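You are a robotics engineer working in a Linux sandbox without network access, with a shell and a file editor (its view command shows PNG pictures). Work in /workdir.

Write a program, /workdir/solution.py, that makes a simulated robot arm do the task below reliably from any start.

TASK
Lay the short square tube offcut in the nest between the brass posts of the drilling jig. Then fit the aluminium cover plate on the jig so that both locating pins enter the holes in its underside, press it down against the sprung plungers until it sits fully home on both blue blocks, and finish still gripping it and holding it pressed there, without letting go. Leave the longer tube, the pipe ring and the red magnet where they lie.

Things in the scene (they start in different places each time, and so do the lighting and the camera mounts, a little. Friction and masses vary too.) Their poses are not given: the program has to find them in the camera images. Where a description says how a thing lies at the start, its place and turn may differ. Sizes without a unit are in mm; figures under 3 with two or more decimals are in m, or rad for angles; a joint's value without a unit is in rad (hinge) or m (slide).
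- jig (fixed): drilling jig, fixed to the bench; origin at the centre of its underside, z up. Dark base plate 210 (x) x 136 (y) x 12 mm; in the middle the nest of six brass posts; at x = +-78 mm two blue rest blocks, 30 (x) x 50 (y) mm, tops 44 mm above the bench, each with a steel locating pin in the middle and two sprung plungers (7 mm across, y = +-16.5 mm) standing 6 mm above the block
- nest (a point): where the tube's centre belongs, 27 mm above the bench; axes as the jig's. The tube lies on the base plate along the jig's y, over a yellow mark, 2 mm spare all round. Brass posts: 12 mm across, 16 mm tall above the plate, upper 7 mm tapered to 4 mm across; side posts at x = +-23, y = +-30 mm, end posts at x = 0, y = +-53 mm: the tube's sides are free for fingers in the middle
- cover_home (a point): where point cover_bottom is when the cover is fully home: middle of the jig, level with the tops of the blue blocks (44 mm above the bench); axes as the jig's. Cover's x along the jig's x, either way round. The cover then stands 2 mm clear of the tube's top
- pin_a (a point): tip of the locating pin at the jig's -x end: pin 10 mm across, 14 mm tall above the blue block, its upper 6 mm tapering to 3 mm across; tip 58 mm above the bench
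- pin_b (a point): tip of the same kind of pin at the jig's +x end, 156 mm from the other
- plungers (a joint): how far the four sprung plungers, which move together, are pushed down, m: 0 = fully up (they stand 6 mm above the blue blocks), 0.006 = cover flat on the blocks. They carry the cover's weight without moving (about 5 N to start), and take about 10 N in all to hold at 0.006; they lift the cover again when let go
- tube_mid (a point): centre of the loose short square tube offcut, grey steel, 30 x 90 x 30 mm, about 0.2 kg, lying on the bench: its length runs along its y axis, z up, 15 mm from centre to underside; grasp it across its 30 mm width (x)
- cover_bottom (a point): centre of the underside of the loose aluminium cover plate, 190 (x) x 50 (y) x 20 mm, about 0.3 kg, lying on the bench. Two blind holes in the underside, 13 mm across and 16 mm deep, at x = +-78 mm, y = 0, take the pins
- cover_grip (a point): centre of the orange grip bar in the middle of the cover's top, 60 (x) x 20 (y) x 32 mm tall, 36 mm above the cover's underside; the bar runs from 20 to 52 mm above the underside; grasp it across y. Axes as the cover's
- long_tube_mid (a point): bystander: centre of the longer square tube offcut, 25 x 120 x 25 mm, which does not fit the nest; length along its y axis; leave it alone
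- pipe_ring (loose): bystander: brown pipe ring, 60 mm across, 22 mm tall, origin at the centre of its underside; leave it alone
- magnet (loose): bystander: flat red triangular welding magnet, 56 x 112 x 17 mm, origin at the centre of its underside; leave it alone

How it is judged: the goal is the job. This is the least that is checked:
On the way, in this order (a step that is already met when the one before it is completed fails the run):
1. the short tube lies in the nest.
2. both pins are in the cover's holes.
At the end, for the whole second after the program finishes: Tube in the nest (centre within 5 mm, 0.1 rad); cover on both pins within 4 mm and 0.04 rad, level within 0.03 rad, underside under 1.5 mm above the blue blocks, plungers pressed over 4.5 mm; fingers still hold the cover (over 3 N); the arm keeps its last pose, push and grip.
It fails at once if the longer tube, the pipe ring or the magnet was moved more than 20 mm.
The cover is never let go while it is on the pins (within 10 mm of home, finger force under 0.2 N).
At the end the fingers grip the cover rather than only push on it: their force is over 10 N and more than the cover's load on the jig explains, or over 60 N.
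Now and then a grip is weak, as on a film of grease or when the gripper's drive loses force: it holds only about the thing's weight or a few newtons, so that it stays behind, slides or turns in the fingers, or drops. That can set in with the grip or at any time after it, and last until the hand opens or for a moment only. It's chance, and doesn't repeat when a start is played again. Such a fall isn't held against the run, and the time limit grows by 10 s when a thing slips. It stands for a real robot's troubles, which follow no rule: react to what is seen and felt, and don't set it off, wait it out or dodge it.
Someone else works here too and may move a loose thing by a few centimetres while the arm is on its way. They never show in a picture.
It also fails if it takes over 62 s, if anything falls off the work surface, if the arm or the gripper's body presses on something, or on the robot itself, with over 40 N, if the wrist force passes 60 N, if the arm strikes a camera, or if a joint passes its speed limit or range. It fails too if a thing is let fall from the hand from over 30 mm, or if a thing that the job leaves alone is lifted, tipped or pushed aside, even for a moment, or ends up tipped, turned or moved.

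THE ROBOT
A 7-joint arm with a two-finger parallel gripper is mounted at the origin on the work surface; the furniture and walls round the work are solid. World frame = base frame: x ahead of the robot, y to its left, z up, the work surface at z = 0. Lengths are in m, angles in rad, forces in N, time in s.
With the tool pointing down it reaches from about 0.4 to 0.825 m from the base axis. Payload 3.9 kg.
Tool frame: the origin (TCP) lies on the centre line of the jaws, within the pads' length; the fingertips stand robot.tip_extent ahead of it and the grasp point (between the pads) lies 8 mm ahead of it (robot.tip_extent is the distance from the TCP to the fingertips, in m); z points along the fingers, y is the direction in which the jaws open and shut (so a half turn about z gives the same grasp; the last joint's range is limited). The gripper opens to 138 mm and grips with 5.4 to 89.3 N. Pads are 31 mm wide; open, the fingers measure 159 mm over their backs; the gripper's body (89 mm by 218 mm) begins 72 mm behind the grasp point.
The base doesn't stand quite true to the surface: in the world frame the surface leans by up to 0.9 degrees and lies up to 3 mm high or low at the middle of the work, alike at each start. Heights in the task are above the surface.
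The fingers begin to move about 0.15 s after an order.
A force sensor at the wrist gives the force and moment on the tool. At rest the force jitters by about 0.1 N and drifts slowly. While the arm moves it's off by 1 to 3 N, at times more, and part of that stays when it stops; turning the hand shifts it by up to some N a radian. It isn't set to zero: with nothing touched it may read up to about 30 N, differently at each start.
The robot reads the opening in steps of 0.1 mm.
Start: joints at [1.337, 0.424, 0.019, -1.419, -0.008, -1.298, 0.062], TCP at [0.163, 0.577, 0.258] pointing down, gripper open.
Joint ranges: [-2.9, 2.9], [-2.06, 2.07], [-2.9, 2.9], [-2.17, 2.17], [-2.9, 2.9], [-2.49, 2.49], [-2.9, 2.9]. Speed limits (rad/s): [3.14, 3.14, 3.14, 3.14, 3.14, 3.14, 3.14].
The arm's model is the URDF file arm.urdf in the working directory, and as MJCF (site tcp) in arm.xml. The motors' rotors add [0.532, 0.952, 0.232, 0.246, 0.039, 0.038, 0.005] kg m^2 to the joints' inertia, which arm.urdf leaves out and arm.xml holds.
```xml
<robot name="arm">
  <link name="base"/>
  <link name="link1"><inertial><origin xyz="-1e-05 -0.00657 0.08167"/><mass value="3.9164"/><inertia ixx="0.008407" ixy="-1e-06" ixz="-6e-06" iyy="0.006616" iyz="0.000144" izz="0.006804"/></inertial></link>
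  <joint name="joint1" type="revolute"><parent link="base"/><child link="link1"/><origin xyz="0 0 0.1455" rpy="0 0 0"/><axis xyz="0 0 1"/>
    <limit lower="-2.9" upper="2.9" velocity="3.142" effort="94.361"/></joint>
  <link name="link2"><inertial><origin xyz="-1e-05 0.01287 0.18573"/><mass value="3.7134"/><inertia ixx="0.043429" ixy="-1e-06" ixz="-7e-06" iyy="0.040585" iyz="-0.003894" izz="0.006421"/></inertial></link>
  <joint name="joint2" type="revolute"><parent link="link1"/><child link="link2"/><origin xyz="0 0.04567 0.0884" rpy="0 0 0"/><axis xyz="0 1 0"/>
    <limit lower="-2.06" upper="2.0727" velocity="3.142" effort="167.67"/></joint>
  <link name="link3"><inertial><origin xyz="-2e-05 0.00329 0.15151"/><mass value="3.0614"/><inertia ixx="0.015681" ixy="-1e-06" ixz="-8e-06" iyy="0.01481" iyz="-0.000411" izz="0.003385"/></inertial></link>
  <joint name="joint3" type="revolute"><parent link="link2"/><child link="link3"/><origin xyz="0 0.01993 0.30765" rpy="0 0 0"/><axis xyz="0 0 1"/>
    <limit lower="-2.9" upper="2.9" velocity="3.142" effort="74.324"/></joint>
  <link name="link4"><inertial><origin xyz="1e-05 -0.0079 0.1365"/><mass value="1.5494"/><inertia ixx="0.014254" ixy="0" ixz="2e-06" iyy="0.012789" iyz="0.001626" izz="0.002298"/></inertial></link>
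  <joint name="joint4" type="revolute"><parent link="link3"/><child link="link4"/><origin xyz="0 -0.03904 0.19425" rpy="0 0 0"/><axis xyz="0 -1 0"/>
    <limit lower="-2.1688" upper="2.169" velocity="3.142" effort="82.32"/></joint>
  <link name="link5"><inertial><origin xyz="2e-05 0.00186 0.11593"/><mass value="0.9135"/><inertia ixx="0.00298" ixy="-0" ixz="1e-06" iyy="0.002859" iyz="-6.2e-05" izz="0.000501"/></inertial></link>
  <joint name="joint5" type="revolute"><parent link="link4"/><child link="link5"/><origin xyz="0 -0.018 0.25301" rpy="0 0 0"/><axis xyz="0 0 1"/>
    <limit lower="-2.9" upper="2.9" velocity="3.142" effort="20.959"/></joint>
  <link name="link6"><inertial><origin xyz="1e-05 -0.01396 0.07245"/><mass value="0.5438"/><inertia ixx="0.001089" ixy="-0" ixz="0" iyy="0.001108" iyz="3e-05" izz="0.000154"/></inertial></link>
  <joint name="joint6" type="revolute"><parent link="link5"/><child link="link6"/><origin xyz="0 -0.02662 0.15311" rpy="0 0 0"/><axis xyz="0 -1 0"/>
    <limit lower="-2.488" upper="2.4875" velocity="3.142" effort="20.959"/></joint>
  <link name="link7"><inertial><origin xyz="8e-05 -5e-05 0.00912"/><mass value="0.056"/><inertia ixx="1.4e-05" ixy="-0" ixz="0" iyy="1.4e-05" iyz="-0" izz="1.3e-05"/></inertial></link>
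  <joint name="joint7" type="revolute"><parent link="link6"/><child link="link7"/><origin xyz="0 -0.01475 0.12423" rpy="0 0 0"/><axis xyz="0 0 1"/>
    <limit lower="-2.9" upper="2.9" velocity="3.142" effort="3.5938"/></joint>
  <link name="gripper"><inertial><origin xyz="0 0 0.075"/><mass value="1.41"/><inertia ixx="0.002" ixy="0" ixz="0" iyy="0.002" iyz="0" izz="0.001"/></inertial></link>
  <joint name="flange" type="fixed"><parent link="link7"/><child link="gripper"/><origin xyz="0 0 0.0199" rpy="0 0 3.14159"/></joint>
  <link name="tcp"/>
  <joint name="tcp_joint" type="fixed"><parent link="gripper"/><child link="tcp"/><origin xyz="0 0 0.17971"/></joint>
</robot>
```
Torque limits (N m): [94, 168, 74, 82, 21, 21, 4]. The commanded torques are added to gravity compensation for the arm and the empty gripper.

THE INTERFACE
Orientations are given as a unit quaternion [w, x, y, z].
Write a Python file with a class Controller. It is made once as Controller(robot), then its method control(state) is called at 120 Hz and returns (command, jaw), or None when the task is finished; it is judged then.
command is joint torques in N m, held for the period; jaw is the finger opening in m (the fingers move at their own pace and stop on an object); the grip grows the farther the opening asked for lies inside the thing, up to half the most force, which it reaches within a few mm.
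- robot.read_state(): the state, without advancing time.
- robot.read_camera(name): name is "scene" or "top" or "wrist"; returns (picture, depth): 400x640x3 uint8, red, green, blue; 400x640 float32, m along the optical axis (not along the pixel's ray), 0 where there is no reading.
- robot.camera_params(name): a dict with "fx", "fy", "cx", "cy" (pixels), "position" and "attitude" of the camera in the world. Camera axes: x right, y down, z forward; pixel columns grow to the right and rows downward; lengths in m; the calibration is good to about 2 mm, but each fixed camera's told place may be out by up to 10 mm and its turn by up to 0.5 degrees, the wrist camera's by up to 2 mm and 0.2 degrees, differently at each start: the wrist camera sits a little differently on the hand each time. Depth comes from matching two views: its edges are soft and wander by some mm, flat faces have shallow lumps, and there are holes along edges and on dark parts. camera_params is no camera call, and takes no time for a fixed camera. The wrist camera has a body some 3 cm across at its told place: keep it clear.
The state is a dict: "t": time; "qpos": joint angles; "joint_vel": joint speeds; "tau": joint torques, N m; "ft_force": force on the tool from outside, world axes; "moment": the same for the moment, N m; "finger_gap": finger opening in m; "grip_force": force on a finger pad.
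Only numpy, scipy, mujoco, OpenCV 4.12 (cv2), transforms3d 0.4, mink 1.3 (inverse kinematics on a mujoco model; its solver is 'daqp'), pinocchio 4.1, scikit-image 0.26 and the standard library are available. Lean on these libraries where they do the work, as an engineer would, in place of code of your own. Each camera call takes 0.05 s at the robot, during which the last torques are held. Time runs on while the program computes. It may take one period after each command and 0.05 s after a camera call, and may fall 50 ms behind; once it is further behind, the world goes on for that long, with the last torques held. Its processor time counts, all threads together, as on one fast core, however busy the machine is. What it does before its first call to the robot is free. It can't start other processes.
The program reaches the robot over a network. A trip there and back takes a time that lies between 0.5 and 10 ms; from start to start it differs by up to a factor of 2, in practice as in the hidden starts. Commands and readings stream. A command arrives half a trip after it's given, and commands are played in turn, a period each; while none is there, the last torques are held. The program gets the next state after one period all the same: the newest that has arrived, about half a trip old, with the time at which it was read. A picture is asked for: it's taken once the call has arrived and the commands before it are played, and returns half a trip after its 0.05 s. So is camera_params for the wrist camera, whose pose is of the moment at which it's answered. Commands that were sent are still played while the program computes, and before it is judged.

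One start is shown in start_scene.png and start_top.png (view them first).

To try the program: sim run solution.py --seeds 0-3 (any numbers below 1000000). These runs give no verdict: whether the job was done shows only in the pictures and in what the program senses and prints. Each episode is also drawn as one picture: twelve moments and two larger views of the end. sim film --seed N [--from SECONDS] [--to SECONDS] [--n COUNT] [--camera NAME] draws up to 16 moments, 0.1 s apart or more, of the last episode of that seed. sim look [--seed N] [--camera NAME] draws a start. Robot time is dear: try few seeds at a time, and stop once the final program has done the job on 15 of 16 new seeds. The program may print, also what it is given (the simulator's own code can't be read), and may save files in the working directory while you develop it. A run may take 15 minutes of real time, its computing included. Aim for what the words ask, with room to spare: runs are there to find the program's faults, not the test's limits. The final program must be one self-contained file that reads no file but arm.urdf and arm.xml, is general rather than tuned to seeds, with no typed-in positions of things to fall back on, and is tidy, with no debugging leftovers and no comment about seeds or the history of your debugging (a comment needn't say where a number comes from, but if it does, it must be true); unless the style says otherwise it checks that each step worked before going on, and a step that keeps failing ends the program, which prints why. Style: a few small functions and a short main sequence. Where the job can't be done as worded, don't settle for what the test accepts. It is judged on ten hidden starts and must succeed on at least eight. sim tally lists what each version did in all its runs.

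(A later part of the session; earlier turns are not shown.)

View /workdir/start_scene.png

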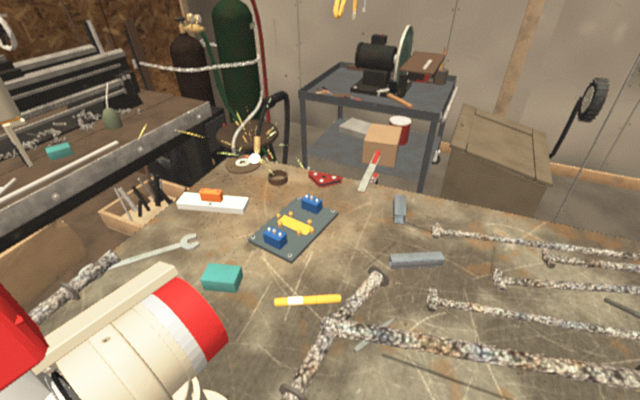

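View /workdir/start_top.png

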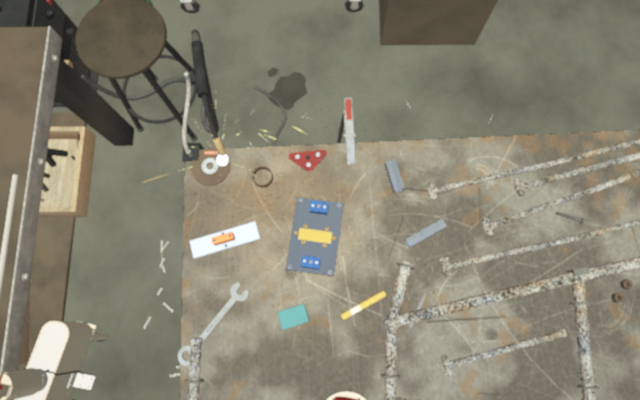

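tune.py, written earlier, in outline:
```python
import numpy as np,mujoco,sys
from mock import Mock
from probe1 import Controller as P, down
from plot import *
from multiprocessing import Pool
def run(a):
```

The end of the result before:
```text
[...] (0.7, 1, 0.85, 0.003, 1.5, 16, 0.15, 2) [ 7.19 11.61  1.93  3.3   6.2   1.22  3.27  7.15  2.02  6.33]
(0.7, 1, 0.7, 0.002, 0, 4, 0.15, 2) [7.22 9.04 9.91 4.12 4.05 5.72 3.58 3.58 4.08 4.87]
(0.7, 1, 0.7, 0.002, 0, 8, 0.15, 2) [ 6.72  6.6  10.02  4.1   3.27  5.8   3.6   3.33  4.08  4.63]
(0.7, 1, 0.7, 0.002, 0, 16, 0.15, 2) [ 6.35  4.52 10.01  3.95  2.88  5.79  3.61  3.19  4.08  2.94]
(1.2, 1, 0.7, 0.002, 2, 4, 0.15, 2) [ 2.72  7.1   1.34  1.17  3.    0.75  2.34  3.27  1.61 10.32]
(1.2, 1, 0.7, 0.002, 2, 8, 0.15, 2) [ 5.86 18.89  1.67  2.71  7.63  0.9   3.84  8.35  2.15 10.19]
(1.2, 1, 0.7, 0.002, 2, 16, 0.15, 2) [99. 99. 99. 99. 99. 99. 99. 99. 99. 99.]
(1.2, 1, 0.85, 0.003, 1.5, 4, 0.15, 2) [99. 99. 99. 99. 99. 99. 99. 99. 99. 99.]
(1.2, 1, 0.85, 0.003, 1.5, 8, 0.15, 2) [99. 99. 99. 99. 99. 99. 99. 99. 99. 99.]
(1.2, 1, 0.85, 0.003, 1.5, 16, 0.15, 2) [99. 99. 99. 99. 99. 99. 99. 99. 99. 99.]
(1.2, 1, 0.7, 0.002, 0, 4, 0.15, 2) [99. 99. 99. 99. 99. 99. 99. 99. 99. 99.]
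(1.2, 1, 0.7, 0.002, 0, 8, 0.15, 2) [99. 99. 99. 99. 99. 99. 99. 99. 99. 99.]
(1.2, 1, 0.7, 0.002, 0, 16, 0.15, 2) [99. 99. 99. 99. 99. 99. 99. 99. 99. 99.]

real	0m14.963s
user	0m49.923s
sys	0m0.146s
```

```bash
cd /workdir; cat > es.py <<'E'
import numpy as np,pickle
import tune
from multiprocessing import Pool
np.set_printoptions(precision=4,suppress=True,linewidth=190)
# groups: j1, j2, j3, j4, j5, j6, j7
ex=lambda x:np.r_[x,x[-1]]
def unpack(x):
    x=np.exp(x);g=x[:36].reshape(6,6)
    return (np.r_[g[0],.8],np.r_[g[1],1],np.minimum(ex(g[2]),.9),ex(g[3]),ex(g[4]),ex(g[5]),x[36],x[37])
x0=np.log(np.r_[[.7]*6,[1]*6,[.75]*6,[.003]*6,[2]*6,[5]*6,.15,1])
W=[(.003,1.2,1,.2),(.013,.8,1,-.2),(.011,1,1.3,0.),(.007,1,.8,0.05)]
def cost(x):
    X=np.array([tune.run((unpack(x),w,0)) for w in W])
    return (X[:,3:6].sum(1)+.25*X[:,:3].sum(1)+.4*X[:,6:9].sum(1)+.5*X[:,9]).mean()
if __name__=='__main__':
    p=Pool(4);x=x0;sg=.3
    for it in range(26):
        Z=x+sg*np.random.randn(24,len(x));c=np.array(p.map(cost,Z));o=np.argsort(c)[:6];w=np.log(6.5)-np.log(np.arange(1,7));x=w@Z[o]/w.sum();sg*=.97
        print(it,np.median(c),c.min(),flush=True);pickle.dump(unpack(x),open('d/es.pkl','wb'))
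    for u in unpack(x):print(u)
    for w in W: print(tune.run((unpack(x),w,1)))
E
time OMP_NUM_THREADS=1 python es.py
```

View /workdir/g.png

```text
0 16.356973214107683 10.771685831400838
1 11.755819673747393 9.88424940906957
2 11.022308997171912 9.592687305770095
3 11.058301826731082 9.367934489591066
4 10.485021157715323 9.058596178292834
5 10.001492515562866 8.852440080706367
6 9.722026566792909 7.9083952295636815
7 8.674370038520312 7.5738119018797105
8 8.545728680981265 7.476155856448825
9 8.557597625426723 7.245263232532542
10 7.8449271706782495 6.73934233082986
11 7.660867358774318 6.838515357492634
12 7.442784152154761 6.6588794401149665
13 7.040838390426166 6.233695792578474
14 7.3741873079064355 6.8174003803968
15 7.0590251562763235 6.340459737980007
16 7.189823897112702 6.744062149346156
17 7.071351163601496 6.152919130826606
18 6.924954219588278 6.5826172374573115
19 6.78436909869905 6.2548459953352715
20 6.870141364823481 6.226778223683986
21 6.828765494110812 6.542440485278045
22 6.920547147010228 6.477331511190368
23 6.942536961375079 6.585175675399189
24 6.873065755723909 6.544889541791347
25 6.90965616661712 6.566072229273175
[0.6789 0.4265 0.3066 1.27   1.685  0.594  0.8   ]
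[1.3516 0.8367 1.465  0.639  0.3842 1.4194 1.    ]
[0.9    0.9    0.3792 0.9    0.9    0.9    0.9   ]
[0.003  0.0003 0.0043 0.002  0.0023 0.0051 0.0051]
[3.8335 0.4556 3.55   1.0164 2.5406 2.7692 2.7692]
[0.7359 4.5677 6.7842 4.1147 5.7374 5.8767 5.8767]
0.14650169369890068
0.856772636008362
[1.1958 3.2354 2.1662 0.5629 1.8695 0.8383 1.8206 3.0817 2.0265 0.6003]
[0.8294 1.1588 0.7495 0.3536 0.6597 0.3187 2.0738 2.9931 1.2854 2.0774]
[1.4336 2.7848 0.5697 0.8001 1.1643 0.2892 1.9246 3.0765 0.9121 1.4316]
[1.2921 2.4525 0.6135 0.5921 1.403  0.2759 1.8056 3.2689 0.8741 0.6233]

real	10m26.720s
user	40m58.227s
sys	0m1.948s
```

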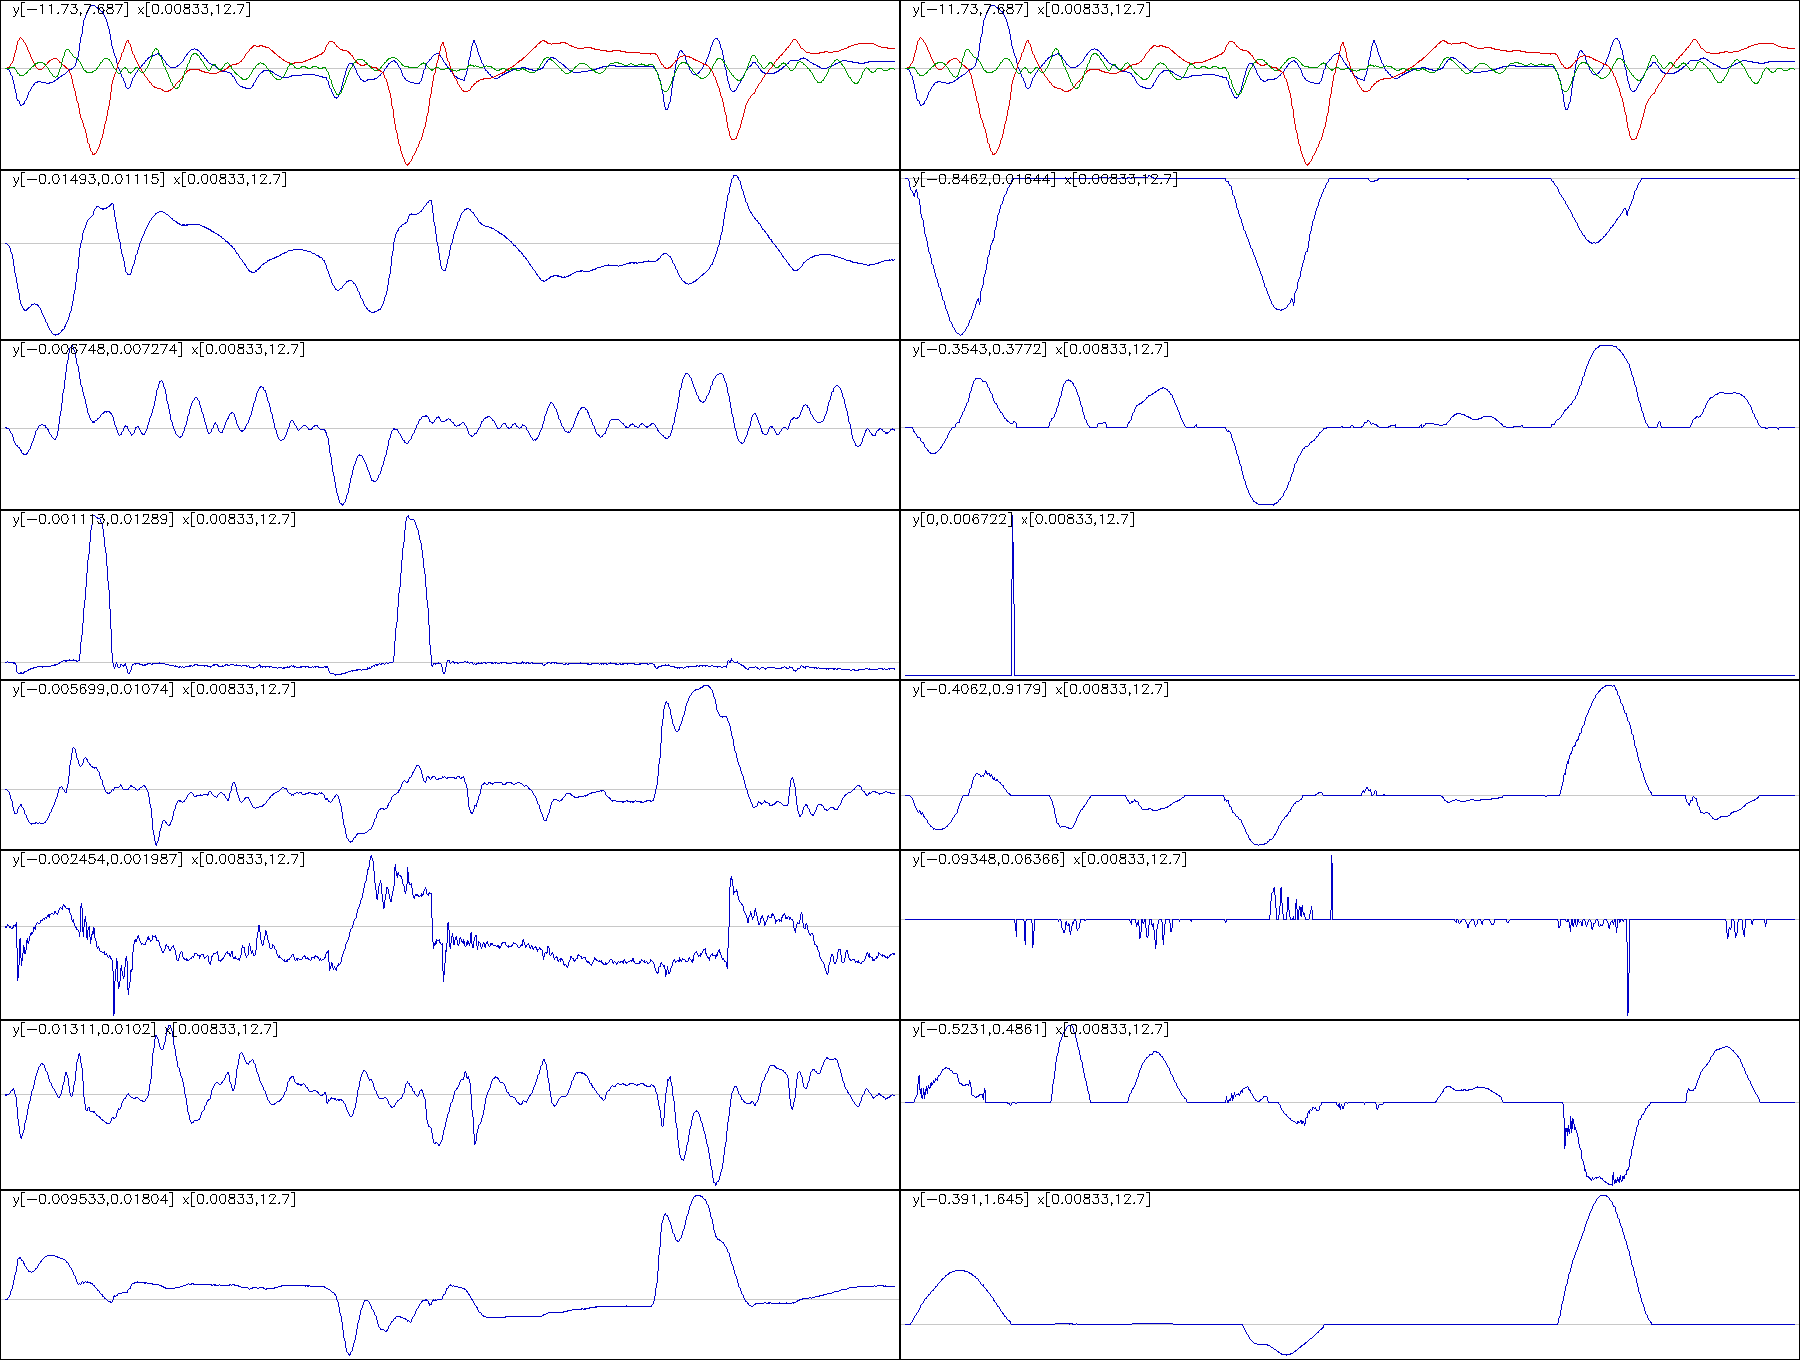

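```bash
cd /workdir; cat > solution.py <<'E'
"""Lay the short tube in the jig's nest, then fit the cover and hold it pressed home.

Poses are 4x4 matrices in the world. A thing's frame is at the centre of its underside,
x along its length, z up. The "hand" frame is the tool frame turned over, so z is up too.
Whatever takes robot time is a generator that yields once per control period.
"""
from dataclasses import dataclass
from functools import cached_property
from itertools import combinations, product

import cv2
import mink
import mujoco
import numpy as np
from scipy.spatial.transform import Rotation
from transforms3d.quaternions import quat2mat

DT = 1 / 120
UP = np.array([0.0, 0.0, 1.0])
FLIP = np.diag([1.0, -1.0, -1.0, 1.0])
REACH = (0.40, 0.825)

NEST_HEIGHT = 0.012     # underside of the tube in the nest
HOME_HEIGHT = 0.044     # tops of the blue blocks
PIN_SPACING = 0.156
JIG_BOXES = [(0, 0.210, 0.136, NEST_HEIGHT),    # centre x, length, width, height
             (-PIN_SPACING / 2, 0.030, 0.050, HOME_HEIGHT),
             (PIN_SPACING / 2, 0.030, 0.050, HOME_HEIGHT)]

LOOK_HEIGHT = 0.115     # TCP above the bench for a close look
SURVEY_HEIGHT = 0.150   # TCP above the bench for a look at the whole jig
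SEARCH_HEIGHT = 0.230   # TCP above the bench for a wide look
CARRY_HEIGHT = 0.073    # underside of a carried thing: clear of the pins
LOOK_GAP = 0.110        # opening that keeps the fingers out of the way of a look
SQUEEZE = 0.014         # how far inside a thing the opening is asked for
FIRM_GRIP = 20.0        # N
SET_DOWN_PUSH = 9.0     # N
HOME_PUSH = 19.0        # N; the plungers take about 10
BUMP = 14.0             # N
TRIES = 4


class StepFailed(Exception):
    """A check showed that a step did not work."""


def require(condition, reason):
    if not condition:
        raise StepFailed(reason)


@dataclass
class Thing:
    name: str
    body: tuple                 # length, width, height
    handle: tuple               # length, width and top of the part that is gripped
    tip_height: float           # fingertips above the underside when gripped
    mass: float
    orange: bool                # whether the handle is orange
    pose: np.ndarray = None     # where it was last known to be
    rest: np.ndarray = None     # where it last lay flat on the bench
    in_hand: np.ndarray = None  # its pose in the hand frame


# ---------------------------------------------------------------- geometry

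def shift(x=0.0, y=0.0, z=0.0):
    pose = np.eye(4)
    pose[:3, 3] = x, y, z
    return pose


def turn(angle):
    pose = np.eye(4)
    pose[:3, :3] = Rotation.from_rotvec(angle * UP).as_matrix()
    return pose


def frame(origin, x, z):
    """Pose with the given z axis, and its x axis as near as possible to x."""
    z = z / np.linalg.norm(z)
    y = np.cross(z, x)
    y /= np.linalg.norm(y)
    pose = shift(*origin)
    pose[:3, :3] = np.column_stack([np.cross(y, z), y, z])
    return pose


def local(pose, points):
    return (points - pose[:3, 3]) @ pose[:3, :3]


def tilt(pose, up=UP):
    return np.arccos(min(1.0, pose[:3, 2] @ up))


def offset(a, b):
    """Position of b in a's frame, and the angle between their long axes."""
    return local(a, b[:3, 3]), np.arccos(min(1.0, abs(a[:3, 0] @ b[:3, 0])))


def to_polar(pose):
    """Radius, bearing, height, and rotation vector relative to the bearing."""
    x, y, z = pose[:3, 3]
    bearing = np.arctan2(y, x)
    spin = Rotation.from_matrix((turn(-bearing) @ pose)[:3, :3]).as_rotvec()
    return np.r_[np.hypot(x, y), bearing, z, spin]


def from_polar(polar):
    pose = shift(polar[0], 0, polar[2])
    pose[:3, :3] = Rotation.from_rotvec(polar[3:]).as_matrix()
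    return turn(polar[1]) @ pose


def handy(pose, hand):
    """Pose or its half turn: near the hand's present turn, and well within the wrist's range."""
    def effort(option):
        spin = to_polar(option)[5]
        return abs(spin - to_polar(hand)[5]) + 10 * max(0.0, abs(spin) - 2.0)
    return min(pose, pose @ turn(np.pi), key=effort)


def fit_plane(points):
    """Frame at the points' centroid whose z axis is their plane's upward normal."""
    normal = np.linalg.eigh(np.cov(points.T))[1][:, 0]
    return frame(points.mean(0), np.array([1.0, 0, 0]), normal * np.sign(normal[2]))


def fit_rectangle(plane, points):
    """Pose (x along the long side), length and width of the rectangle round points in a plane."""
    flat = (local(plane, points)[:, :2] * 1000).astype(np.float32)
    centre, size, angle = cv2.minAreaRect(flat)
    angle = np.radians(angle) + (np.pi / 2 if size[1] > size[0] else 0)
    pose = plane @ shift(*np.divide(centre, 1000)) @ turn(angle)
    return pose, max(size) / 1000, min(size) / 1000


# ---------------------------------------------------------------- perception

class View:
    """A colour picture with a world point for each pixel (NaN where there is no depth)."""

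    def __init__(self, robot, camera):
        picture, depth = robot.read_camera(camera)
        self.params = p = robot.camera_params(camera)
        self.camera = shift(*p["position"])
        self.camera[:3, :3] = quat2mat(p["attitude"])
        self.hue, self.saturation, _ = cv2.split(cv2.cvtColor(picture, cv2.COLOR_RGB2HSV))
        depth = np.where(depth > 0, depth, cv2.medianBlur(depth, 5))
        depth[depth <= 0] = np.nan
        row, col = np.indices(depth.shape, dtype=np.float32)
        seen = np.dstack([(col - p["cx"]) / p["fx"] * depth, (row - p["cy"]) / p["fy"] * depth, depth])
        self.points = cv2.transform(seen.astype(np.float32), self.camera[:3])

    def within(self, pose):
        """The points as an image of coordinates in another frame."""
        return cv2.transform(self.points, np.linalg.inv(pose)[:3])

    @cached_property
    def bench(self):
        points = self.points[::5, ::5].reshape(-1, 3).astype(float)
        points = points[abs(points[:, 2]) < 0.035]
        require(len(points) > 300, "the bench is not in view")
        plane = shift(z=np.median(points[:, 2]))
        for band in (0.008, 0.005, 0.003, 0.002, 0.002):
            plane = fit_plane(points[abs(local(plane, points)[:, 2]) < band])
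        return plane

    @cached_property
    def height(self):
        return self.within(self.bench)[..., 2]

    def faces(self, mask):
        """Plane and points of each flat, upward face within the mask."""
        smooth = cv2.GaussianBlur(self.points, (5, 5), 1.2)
        normal = np.cross(cv2.Sobel(smooth, -1, 0, 1), cv2.Sobel(smooth, -1, 1, 0))
        upward = normal[..., 2] > 0.75 * np.linalg.norm(normal, axis=2)
        for core in blobs(mask & upward, 250):
            points = self.points[core].astype(float)
            plane = fit_plane(points)
            for _ in range(2):
                error = abs(local(plane, points)[:, 2])
                plane = fit_plane(points[error <= np.percentile(error, 75)])
            grown = cv2.dilate(core.astype(np.uint8), np.ones((11, 11), np.uint8)) > 0
            for face in blobs(grown & mask & (abs(self.within(plane)[..., 2]) < 0.003), 250):
                yield plane, self.points[face].astype(float)


def blobs(mask, min_pixels):
    mask = cv2.morphologyEx(mask.astype(np.uint8), cv2.MORPH_OPEN, np.ones((3, 3), np.uint8))
    count, labels, stats, _ = cv2.connectedComponentsWithStats(mask, connectivity=4)
    return [labels == i for i in range(1, count) if stats[i, cv2.CC_STAT_AREA] >= min_pixels]


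def spot(view, boxes):
    """Rough pose of a shape made of boxes: its best match in an overhead height map."""
    cell, margin = 0.004, 0.014
    x, y = np.meshgrid(np.arange(0, REACH[1] + 0.1, cell), np.arange(-REACH[1], REACH[1], cell))
    seen = local(view.camera, np.dstack([x, y, np.full_like(x, 0.02)]))
    p = view.params
    pixel = (seen[..., :2] / seen[..., 2:] * (p["fx"], p["fy"]) + (p["cx"], p["cy"])).astype(np.float32)
    height = cv2.medianBlur(np.clip(np.nan_to_num(view.height), 0, 0.07), 3)
    height = cv2.remap(height, pixel, None, cv2.INTER_LINEAR)
    unreachable = (np.hypot(x, y) < REACH[0]) | (np.hypot(x, y) > REACH[1])
    _, length, width, _ = boxes[0]
    half = int((np.hypot(length, width) / 2 + margin) / cell)
    dy, dx = np.mgrid[-half:half + 1, -half:half + 1] * cell
    matches = []
    for yaw in np.arange(0, np.pi, np.pi / 18):
        u, v = dx * np.cos(yaw) + dy * np.sin(yaw), dy * np.cos(yaw) - dx * np.sin(yaw)
        shape = np.max([h * ((abs(u - c) < l / 2) & (abs(v) < w / 2)) for c, l, w, h in boxes], axis=0)
        shape = cv2.GaussianBlur(shape, (3, 3), 0)
        window = 1.0 * ((abs(u) < length / 2 + margin) & (abs(v) < width / 2 + margin))
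        error = cv2.filter2D(height ** 2, -1, window) - 2 * cv2.filter2D(height, -1, shape)
        error = 1 + error / (shape ** 2).sum() + unreachable
        best = np.argmin(error)
        matches.append((error.flat[best], x.flat[best], y.flat[best], yaw))
    error, x, y, yaw = min(matches)
    require(error < 0.4, "the top camera does not show it within reach")
    return shift(x, y) @ turn(yaw)


def spot_thing(view, thing):
    return spot(view, [(0, *thing.body), (0, *thing.handle)])


def find_thing(view, thing):
    """Pose of a thing from the top face of its handle, or None."""
    length, width, top = thing.handle
    orange = (view.hue > 5) & (view.hue < 27) & (view.saturation > 130)
    for plane, points in view.faces((view.height > 0.6 * top) & (view.height < top + 0.06)):
        face, seen_length, seen_width = fit_rectangle(plane, points)
        high_enough = local(view.bench, face[:3, 3])[2] > top - 0.0025
        if abs(seen_length - length) < 0.007 and abs(seen_width - width) < 0.004 and high_enough:
            if tilt(face, view.bench[:3, 2]) < 0.06:
                face = frame(face[:3, 3], face[:3, 0], view.bench[:3, 2])
            return face @ shift(z=-top)
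    return None


def find_jig(view):
    """Pose of the jig from the tops of its two blue blocks."""
    blue = (view.hue > 98) & (view.hue < 125) & (view.saturation > 90)
    centres = []
    for top in blobs(blue & (abs(view.height - HOME_HEIGHT) < 0.004), 250):
        points = view.points[top].astype(float)
        block, length, width = fit_rectangle(view.bench, points)
        if abs(length - 0.050) < 0.004 and abs(width - 0.030) < 0.004:
            centres.append((block @ shift(z=np.median(view.height[top]) - HOME_HEIGHT))[:3, 3])
    for a, b in combinations(centres, 2):
        if abs(np.linalg.norm(a - b) - PIN_SPACING) < 0.004:
            return frame((a + b) / 2, a - b, view.bench[:3, 2])
    raise StepFailed("the jig's blue blocks are not in view")


def find_in_hand(view, hand, thing):
    """Pose in the hand frame of the held thing, from the end that sticks out of the fingers.

    The pads keep it square, so it can only have shifted, or pitched about the jaw axis.
    """
    length, width, top = thing.body
    x, y, z = cv2.split(view.within(hand))
    ahead = (x > 0.019) & (x < length) & (abs(y) < width / 2 + 0.008) & (z > -0.07) & (z < 0.04)
    found = []
    for plane, points in view.faces(ahead):
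        normal = plane[:3, 2] @ hand[:3, :3]
        pitched = frame(np.zeros(3), np.array([1.0, 0, 0]), normal * (1, 0, 1))
        points = local(hand @ pitched, points)
        low, middle, high = np.percentile(points, [1, 50, 99], axis=0)
        if abs(high[1] - low[1] - width) < 0.005:
            found.append(pitched @ shift(high[0] - length / 2, (low[1] + high[1]) / 2, middle[2] - top))
    require(found, f"the {thing.name} is not seen in the fingers")
    return max(found, key=lambda pose: pose[2, 3])


def plan_grasp(view, thing, tip_extent):
    """Hand pose and opening that leave the fingers free room on both sides of the thing."""
    along, up = thing.pose[:3, 0], view.bench[:3, 2]
    middle = frame((thing.pose @ shift(z=thing.tip_height + 0.01))[:3, 3], along, up - along * (along @ up))
    points = view.within(middle).reshape(-1, 3)
    x, y, z = points[(abs(points) < (0.06, 0.06, 0.04)).all(axis=1)].T

    def crowding(option):
        rise, slide, spare = option
        side = abs(y) - thing.handle[1] / 2 - spare
        hit = (abs(x - slide) < 0.018) & (side > -0.002) & (side < 0.016) & (z > rise - 0.012)
        return hit.sum() // 30
    rise, slide, spare = min(product((0, 0.008), (0, -0.012, 0.012), (0.016, 0.011, 0.007)), key=crowding)
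    return middle @ shift(slide, 0, rise - 0.01 + tip_extent), thing.handle[1] + 2 * spare


# ---------------------------------------------------------------- arm

class Arm:
    """Joint servo that follows hand poses, for joints with much friction and some play.

    The speed reading is the motor's and the angle reading is the link's. The stiff loop is
    closed on the integrated speed, which is drawn slowly towards the link's angle.
    """
    KP = np.array([410, 600, 150, 570, 80, 30, 5.0])
    KD = np.array([32, 40, 14, 9, 0.9, 2.2, 0.1])
    KI = np.array([3.5, 0.8, 3.0, 1.0, 2.5, 2.8, 2.8])      # shares of the friction per second
    BAND = np.array([3, 0.6, 4, 2, 2.3, 5, 5]) * 1e-3       # error that calls up all the friction
    BLEND = np.array([1.5, 4.5, 6, 4, 5.5, 5.5, 5.5])       # 1/s, towards the link's angle
    PLAY = 0.007
    DRY = np.array([2.3, 4.8, 1.6, 4.0, 0.55, 0.62, 0.14])  # N m, plus a quarter of the load
    VISCOUS = np.array([0.9, 0.5, 0.5, 0.3, 0.3, 0.3, 0.29])

    def __init__(self):
        self.model = mujoco.MjModel.from_xml_path("arm.xml")
        self.data = mujoco.MjData(self.model)
        self.plan = mink.Configuration(self.model)
        self.reach = mink.FrameTask("tcp", "site", position_cost=1.0, orientation_cost=0.3)
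        self.elbow = mink.PostureTask(self.model, cost=[0, 0, 1, 0, 0, 0, 0])
        self.limits = [mink.ConfigurationLimit(self.model, min_distance_from_limits=0.04),
                       mink.VelocityLimit(self.model, {f"joint{i}": 2.4 for i in range(1, 8)})]
        self.state = None
        self.jaw = LOOK_GAP
        self.weight = 0.0   # N, of the carried thing
        self.push = 0.0     # N, downwards on the work
        self.parked = False
        self.speed, self.integral = np.zeros(7), np.zeros(7)

    def sense(self, state):
        q = np.asarray(state["qpos"])
        if self.state is None:
            self.plan.update(q)
            self.elbow.set_target(q)
            self.motor, self.force = q.copy(), np.array(state["ft_force"])
            self.goal = self.plan.get_transform_frame_to_world("tcp", "site").as_matrix() @ FLIP
        self.state = state
        self.motor += state["joint_vel"] * DT
        self.motor = q + np.clip((self.motor - q) * (1 - self.BLEND * DT), -self.PLAY, self.PLAY)
        self.force += 0.25 * (state["ft_force"] - self.force)
        self.data.qpos[:], self.data.qvel[:] = q, 0
        mujoco.mj_forward(self.model, self.data)
        self.hand = shift(*self.data.site("tcp").xpos)
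        self.hand[:3, :3] = self.data.site("tcp").xmat.reshape(3, 3) @ FLIP[:3, :3]

    def torque(self):
        jacobian = np.zeros((3, 7))
        mujoco.mj_jacSite(self.model, self.data, jacobian, None, self.model.site("tcp").id)
        load = jacobian[2] * (self.weight - self.push)
        if self.parked:     # friction holds the arm while these torques stay on
            return load
        self.reach.set_target(mink.SE3.from_matrix(self.goal @ FLIP))
        speed = mink.solve_ik(self.plan, [self.reach, self.elbow], DT, "daqp", 1e-6, limits=self.limits)
        self.plan.integrate_inplace(speed, DT)
        inertial = np.zeros(7)
        mujoco.mj_mulM(self.model, self.data, inertial, np.clip((speed - self.speed) / DT, -8, 8))
        self.speed = speed
        error = self.plan.q - 0.01 * speed - self.motor
        friction = self.DRY + 0.25 * abs(self.data.qfrc_bias)
        self.integral += DT * (self.KI * np.clip(error / self.BAND, -1, 1) - 0.9 * self.integral)
        self.integral = np.clip(self.integral, -0.4, 0.4)
        share = 0.9 * np.clip((error + 0.15 * speed) / self.BAND, -1, 1) + self.integral
        return (load + inertial + self.VISCOUS * speed + share * friction
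                + self.KP * error + self.KD * (speed - self.state["joint_vel"]))

    def wait(self, seconds):
        for _ in range(round(seconds / DT)):
            yield

    def move(self, goal, acceleration=1.0, guarded=False):
        """Minimum-jerk move round the base. A guarded one fails when the hand bumps into something."""
        start, change = to_polar(self.goal), to_polar(goal) - to_polar(self.goal)
        distance = np.linalg.norm(change[:3] * (1, start[0], 1))
        seconds = max(0.3, np.sqrt(5.8 * distance / acceleration), np.linalg.norm(change[3:]) / 1.1)
        free = self.force.copy()
        for s in np.linspace(0, 1, int(seconds / DT))[1:]:
            self.goal = from_polar(start + change * s ** 3 * (10 - 15 * s + 6 * s * s))
            yield
            if guarded and self.force[2] - free[2] > BUMP:
                self.goal = shift(z=0.002) @ self.hand
                yield from self.wait(0.2)
                raise StepFailed("the fingers bumped into something")

    def lower(self, goal, push):
        """Go down to about goal, yielding sideways, until the work bears push. True if it does."""
        up, free = goal[:3, 2], self.force.copy()
        velocity, borne, touched = np.zeros(3), 0, False
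        for _ in range(round(6 / DT)):
            force = self.force - free
            support = force @ up
            above = (self.hand[:3, 3] - goal[:3, 3]) @ up
            borne = borne + 1 if support > 0.85 * push else 0
            if borne * DT > 0.15 or above < -0.025:
                break
            touched = touched or borne > 3
            pace = 0.015 if touched else np.clip(3 * (above - 0.016), 0.015, 0.07)
            side = force - support * up
            give = 0.002 * side * max(0.0, 1 - 2.5 / (np.linalg.norm(side) + 1e-9))
            velocity += 0.2 * (give - up * pace * np.clip(1 - support / push, -2, 1) - velocity)
            self.goal = shift(*velocity * DT) @ self.goal
            yield
        self.free = free
        return borne * DT > 0.15


# ---------------------------------------------------------------- task

class Controller:
    def __init__(self, robot):
        self.robot = robot
        self.arm = Arm()
        self.tube = Thing("tube", (0.090, 0.030, 0.030), (0.090, 0.030, 0.030), 0.006, 0.2, False)
        self.cover = Thing("cover", (0.190, 0.050, 0.020), (0.060, 0.020, 0.052), 0.026, 0.3, True)
        self.bench = np.eye(4)
        self.jig = None
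        self.carried = None
        self.steps = self.main()

    def control(self, state):
        self.arm.sense(state)
        if self.carried and self.holding(self.carried):
            self.carried.pose = self.arm.hand @ self.carried.in_hand
        try:
            next(self.steps)
        except StopIteration:
            return None
        except StepFailed as failure:
            print(f"Stopped: {failure}")
            return None
        return self.arm.torque(), self.arm.jaw

    def main(self):
        self.overview = yield from self.look("top")
        self.start = self.arm.goal
        self.jig = spot(self.overview, JIG_BOXES)
        self.tube.pose = spot_thing(self.overview, self.tube)
        self.cover.pose = spot_thing(self.overview, self.cover)
        yield from self.keep_trying(self.nest_tube, self.tube)
        yield from self.keep_trying(self.fit_cover, self.cover)
        print("Done: the tube is in the nest and the cover is held pressed home.")

    def keep_trying(self, step, thing):
        for _ in range(TRIES):
            try:
                return (yield from step(thing))
            except StepFailed as failure:
                print(f"{self.arm.state['t']:.1f} s, {thing.name}: {failure}")
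                yield from self.put_back(thing)
        raise StepFailed(f"the {thing.name} could not be placed in {TRIES} tries")

    def nest_tube(self, tube):
        yield from self.pick(tube)
        yield from self.carry(tube, self.nest())
        view = yield from self.check_grip(tube, slide=0.020, pitch=0.35)
        self.jig = find_jig(view)
        nest = yield from self.line_up(tube, self.nest())
        landed = yield from self.arm.lower(nest @ np.linalg.inv(tube.in_hand), SET_DOWN_PUSH)
        require(landed and offset(nest, tube.pose)[0][2] < 0.004, "it did not go down between the posts")
        yield from self.release(tube)
        yield from self.arm.move(self.above(handy(self.jig, self.radial()) @ shift(-0.025), SURVEY_HEIGHT))
        view = yield from self.look()
        self.jig = find_jig(view)
        seen = find_thing(view, tube)
        require(seen is not None, "it is not seen on the jig")
        tube.pose = seen
        error, angle = offset(self.nest(), seen)
        require(np.linalg.norm(error) < 0.0045 and angle < 0.08, "it does not lie in the nest")

    def fit_cover(self, cover):
        home = self.jig @ shift(z=HOME_HEIGHT)
        yield from self.pick(cover)
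        yield from self.carry(cover, home)
        yield from self.check_grip(cover, slide=0.015, pitch=0.25)
        home = yield from self.line_up(cover, home)
        pressed = yield from self.arm.lower(home @ np.linalg.inv(cover.in_hand), HOME_PUSH)
        require(pressed, "the jig does not bear the push")
        self.arm.push = HOME_PUSH
        view = yield from self.look(settle=0)
        seen = self.arm.hand @ find_in_hand(view, self.arm.hand, cover)
        error, _ = offset(home, seen)
        require(error[2] < 0.002 and np.linalg.norm(error[:2]) < 0.005, "it stopped short of home")
        require(self.firm(cover), "the grip is weak")

    def nest(self):
        return self.jig @ shift(z=NEST_HEIGHT) @ turn(np.pi / 2)

    def radial(self):
        return from_polar(to_polar(self.arm.goal) * (1, 1, 1, 0, 0, 0))

    def above(self, pose, height):
        """Level pose straight over pose, at a height above the bench."""
        x, y, _ = local(self.bench, pose[:3, 3])
        return frame((self.bench @ shift(x, y, height))[:3, 3], pose[:3, 0], self.bench[:3, 2])

    def holding(self, thing):
        return self.arm.state["finger_gap"] > thing.handle[1] - SQUEEZE / 2

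    def firm(self, thing):
        return self.holding(thing) and self.arm.state["grip_force"] > FIRM_GRIP

    def look(self, camera="wrist", settle=0.35):
        """Take a picture with the arm at rest."""
        yield from self.arm.wait(settle)
        self.arm.parked = True
        yield from self.arm.wait(0.05)
        self.arm.parked = False
        return View(self.robot, camera)

    def locate(self, thing):
        """Bring the hand over a thing and measure its pose; returns the view that shows it."""
        self.arm.jaw = LOOK_GAP
        height = LOOK_HEIGHT
        for _ in range(5):
            aim = self.above(handy(thing.pose, self.arm.goal), height)
            yield from self.arm.move(aim)
            view = yield from self.look()
            self.bench = view.bench
            seen = find_thing(view, thing)
            if seen is not None:
                thing.pose = handy(seen, aim)
                error, angle = offset(aim, seen)
                if height == LOOK_HEIGHT and np.linalg.norm(error[:2]) < 0.02 and angle < 0.25:
                    return view
                height = LOOK_HEIGHT
            elif height == LOOK_HEIGHT:
                height = SEARCH_HEIGHT
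            else:
                yield from self.arm.move(self.start)
                thing.pose = spot_thing((yield from self.look("top")), thing)
                height = LOOK_HEIGHT
        raise StepFailed("it cannot be found")

    def pick(self, thing):
        view = yield from self.locate(thing)
        if local(self.bench, thing.pose[:3, 3])[2] < 0.004 or thing.rest is None:
            thing.rest = self.above(thing.pose, 0)
        grasp, self.arm.jaw = plan_grasp(view, thing, self.robot.tip_extent)
        yield from self.arm.move(grasp @ shift(z=0.055))
        yield from self.arm.move(grasp, acceleration=0.35, guarded=True)
        yield from self.arm.wait(0.1)
        thing.in_hand = np.linalg.inv(grasp) @ frame(thing.pose[:3, 3], grasp[:3, 0], grasp[:3, 2])
        self.arm.jaw = thing.handle[1] - SQUEEZE
        yield from self.arm.wait(0.6)
        self.carried = thing
        require(self.firm(thing), "the fingers did not close firmly on it")
        self.arm.weight = 9.81 * thing.mass
        yield from self.raise_clear(thing)
        yield from self.check_grip(thing, slide=0.006, pitch=0.12)

    def raise_clear(self, thing):
        height = max(CARRY_HEIGHT - thing.in_hand[2, 3], local(self.bench, self.arm.goal[:3, 3])[2])
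        yield from self.arm.move(self.above(self.arm.goal, height), acceleration=0.5)

    def check_grip(self, thing, slide, pitch):
        """Measure how the thing sits in the hand; fails if it has slipped more than allowed."""
        require(self.holding(thing), "it slipped out of the fingers")
        view = yield from self.look()
        expected, thing.in_hand = thing.in_hand, find_in_hand(view, self.arm.hand, thing)
        error, angle = offset(expected, thing.in_hand)
        require(np.linalg.norm(error) < slide and angle < pitch, "it slipped in the fingers")
        require(self.firm(thing), "the grip is weak")
        return view

    def carry(self, thing, place):
        """Take the held thing to carrying height over place."""
        place = handy(place, self.arm.goal)
        yield from self.arm.move(self.above(place, CARRY_HEIGHT) @ np.linalg.inv(thing.in_hand))

    def line_up(self, thing, place):
        yield from self.carry(thing, place)
        yield from self.arm.wait(0.2)
        require(self.firm(thing), "the grip is weak")
        return handy(place, self.arm.goal)

    def release(self, thing):
        self.carried, self.arm.weight = None, 0.0
        self.arm.goal = self.arm.hand.copy()
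        self.arm.jaw = thing.handle[1] + 0.018
        yield from self.arm.wait(0.45)
        yield from self.arm.move(self.above(self.arm.goal, LOOK_HEIGHT))
        self.arm.jaw = LOOK_GAP

    def put_back(self, thing):
        """Get ready for another try: the hand empty and up, the thing set down if it is still held."""
        self.arm.push = 0.0
        if self.carried and local(self.bench, thing.pose[:3, 3])[2] > 0.004:
            yield from self.raise_clear(thing)
            if self.holding(thing):
                yield from self.carry(thing, thing.rest)
                yield from self.arm.wait(0.2)
            if self.holding(thing):
                rest = handy(thing.rest, self.arm.goal)
                yield from self.arm.lower(rest @ np.linalg.inv(thing.in_hand), SET_DOWN_PUSH)
        yield from self.release(thing)
E
cat > dbg_tail.py <<'E'

# ---- development instrumentation
import pickle,time as _t
_C=Controller;_V=View.__init__;_pics=[];_log=[];_ev=[]
np.set_printoptions(precision=1,suppress=True,linewidth=200)
class _R:
    def __init__(s,r): s.r=r; s.tip_extent=r.tip_extent
    def read_camera(s,n):
        s.last=s.r.read_camera(n); return s.last
    def camera_params(s,n):
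        p=s.r.camera_params(n); _pics.append((n,s.last,p,_me.arm.hand.copy(),_me.arm.state['t'])); return p
def _d(p): return None if p is None else np.r_[p[:3,3]*1000,Rotation.from_matrix(p[:3,:3]).as_rotvec()*1000]
def _wrap(n):
    f=globals()[n]
    def g(*a):
        r=f(*a); print(f"  {_me.arm.state['t']:.1f} {n}",_d(r) if n!='plan_grasp' else r[1]); return r
    globals()[n]=g
for _n in ('find_thing','find_jig','find_in_hand','plan_grasp'): _wrap(_n)
_low=Arm.lower
def _lower(s,goal,push):
    f0=s.force.copy();m0=s.state['moment'].copy()
    r=yield from _low(s,goal,push)
    print(f"  {s.state['t']:.1f} lower",r,_d(np.linalg.inv(goal)@s.hand),'F',s.force-f0,'M/100',100*(s.state['moment']-m0)@goal[:3,:3],'grip',round(s.state['grip_force'],1)); return r
Arm.lower=_lower
class Controller(_C):
    def __init__(s,r):
        global _me; _me=s; super().__init__(_R(r))
    def control(s,st):
        o=super().control(st);a=s.arm
        _log.append(np.r_[st['t'],a.goal[:3,3],a.hand[:3,3],st['ft_force'],st['moment'],st['finger_gap'],st['grip_force'],a.plan.q,st['qpos'],st['joint_vel']])
        if o is None:
            tag='%d'%(_t.time()%1e6); pickle.dump((_log,_pics),open(f'd/r{tag}.pkl','wb')); print('log',tag,'grip',st['grip_force'],'F',a.force-getattr(a,'free',0))
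        return o
E
cat > off.py <<'E'
import pickle,time,numpy as np
from solution import *
np.set_printoptions(precision=1,suppress=True,linewidth=200)
class R:
    tip_extent=.019
    def __init__(s,im,p): s.im=im;s.p=p
    def read_camera(s,n): return s.im
    def camera_params(s,n): return s.p
def V(im,p): return View(R(im,p),'x')
def D(p): return None if p is None else np.r_[p[:3,3]*1000,Rotation.from_matrix(p[:3,:3]).as_rotvec()*1000]
c=Controller(R(0,0))
if __name__=='__main__':
    o=pickle.load(open('d/p0.pkl','rb'));t=time.time();v=V(*o['top'])
    print(D(spot(v,JIG_BOXES)),D(spot_thing(v,c.tube)),D(spot_thing(v,c.cover)),time.time()-t)
    for im,p,st in pickle.load(open('d/p1.pkl','rb'))[1]:
        t=time.time();v=V(im,p);a=find_thing(v,c.tube);t=time.time()-t
        try:j=find_jig(v)
        except StepFailed: j=None
        print(round(t,3),D(a),D(find_thing(v,c.cover)),D(j))
        print('    ',[np.array(fit_rectangle(*f)[1:])*1000 for f in v.faces((v.height>.018)&(v.height<.09))])
E
OMP_NUM_THREADS=1 python off.py
```

```text
[ 496.    11.     0.     0.     0.  2792.5] [ 692.  -169.     0.     0.     0.  1221.7] [524.  359.    0.    0.    0.  174.5] 0.5486595630645752
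0.036 None [512.9 355.4  -2.5  -4.9  -1.1 135.4] None
     [array([189. ,  49.1]), array([58. , 18.2]), array([52.9, 29.2])]
0.023 None [512.7 355.1  -2.4  -4.9  -1.3 140.7] None
     [array([189.5,  50.2]), array([59.1, 18.2])]
0.038 None [ 512.8  352.8   -1.9 -119.1  -14.1  136.5] [ 487.8   12.1   -0.1   -4.3   -3.5 -288.6]
     [array([119.9,  24.6]), array([48. , 28.7]), array([48.4, 25. ]), array([148.3,  53.6]), array([55.3, 30.4]), array([47. , 29.5])]
0.031 None None None
     [array([86.1, 24.6]), array([48.7, 28.6]), array([23.6, 21.5]), array([35. , 20.6]), array([47.8, 23.7])]
0.031 None None [ 487.5   10.2   -0.1   -6.5    0.5 -286. ]
     [array([52.3, 49.1]), array([44.3, 23.3]), array([49.6, 29.9]), array([48.7, 29.6]), array([33.2, 26.2])]
0.035 None None [ 488.6   10.9   -0.1   -7.8   -4.6 -286.7]
     [array([82.2, 33. ]), array([49.7, 29.4]), array([49.1, 30.1]), array([92.8, 22.6]), array([72.9, 41.8])]
0.025 [ 687.3 -166.8    1.5   -9.6    2.4 1236.3] None None
     [array([110.1,  27.2]), array([47.1, 22.3]), array([90.4, 28.9])]
0.029 [ 687.4 -166.7    1.5   -9.8    2.5 1216.4] None None
     [array([92.6, 27.9]), array([47.5, 23.9]), array([91.3, 29.5])]
0.025 [ 686.8 -167.1    1.6   -9.9    2.5 1223.9] None None
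     [array([94.2, 27.9]), array([47.2, 22.6]), array([89.8, 30.6])]
```

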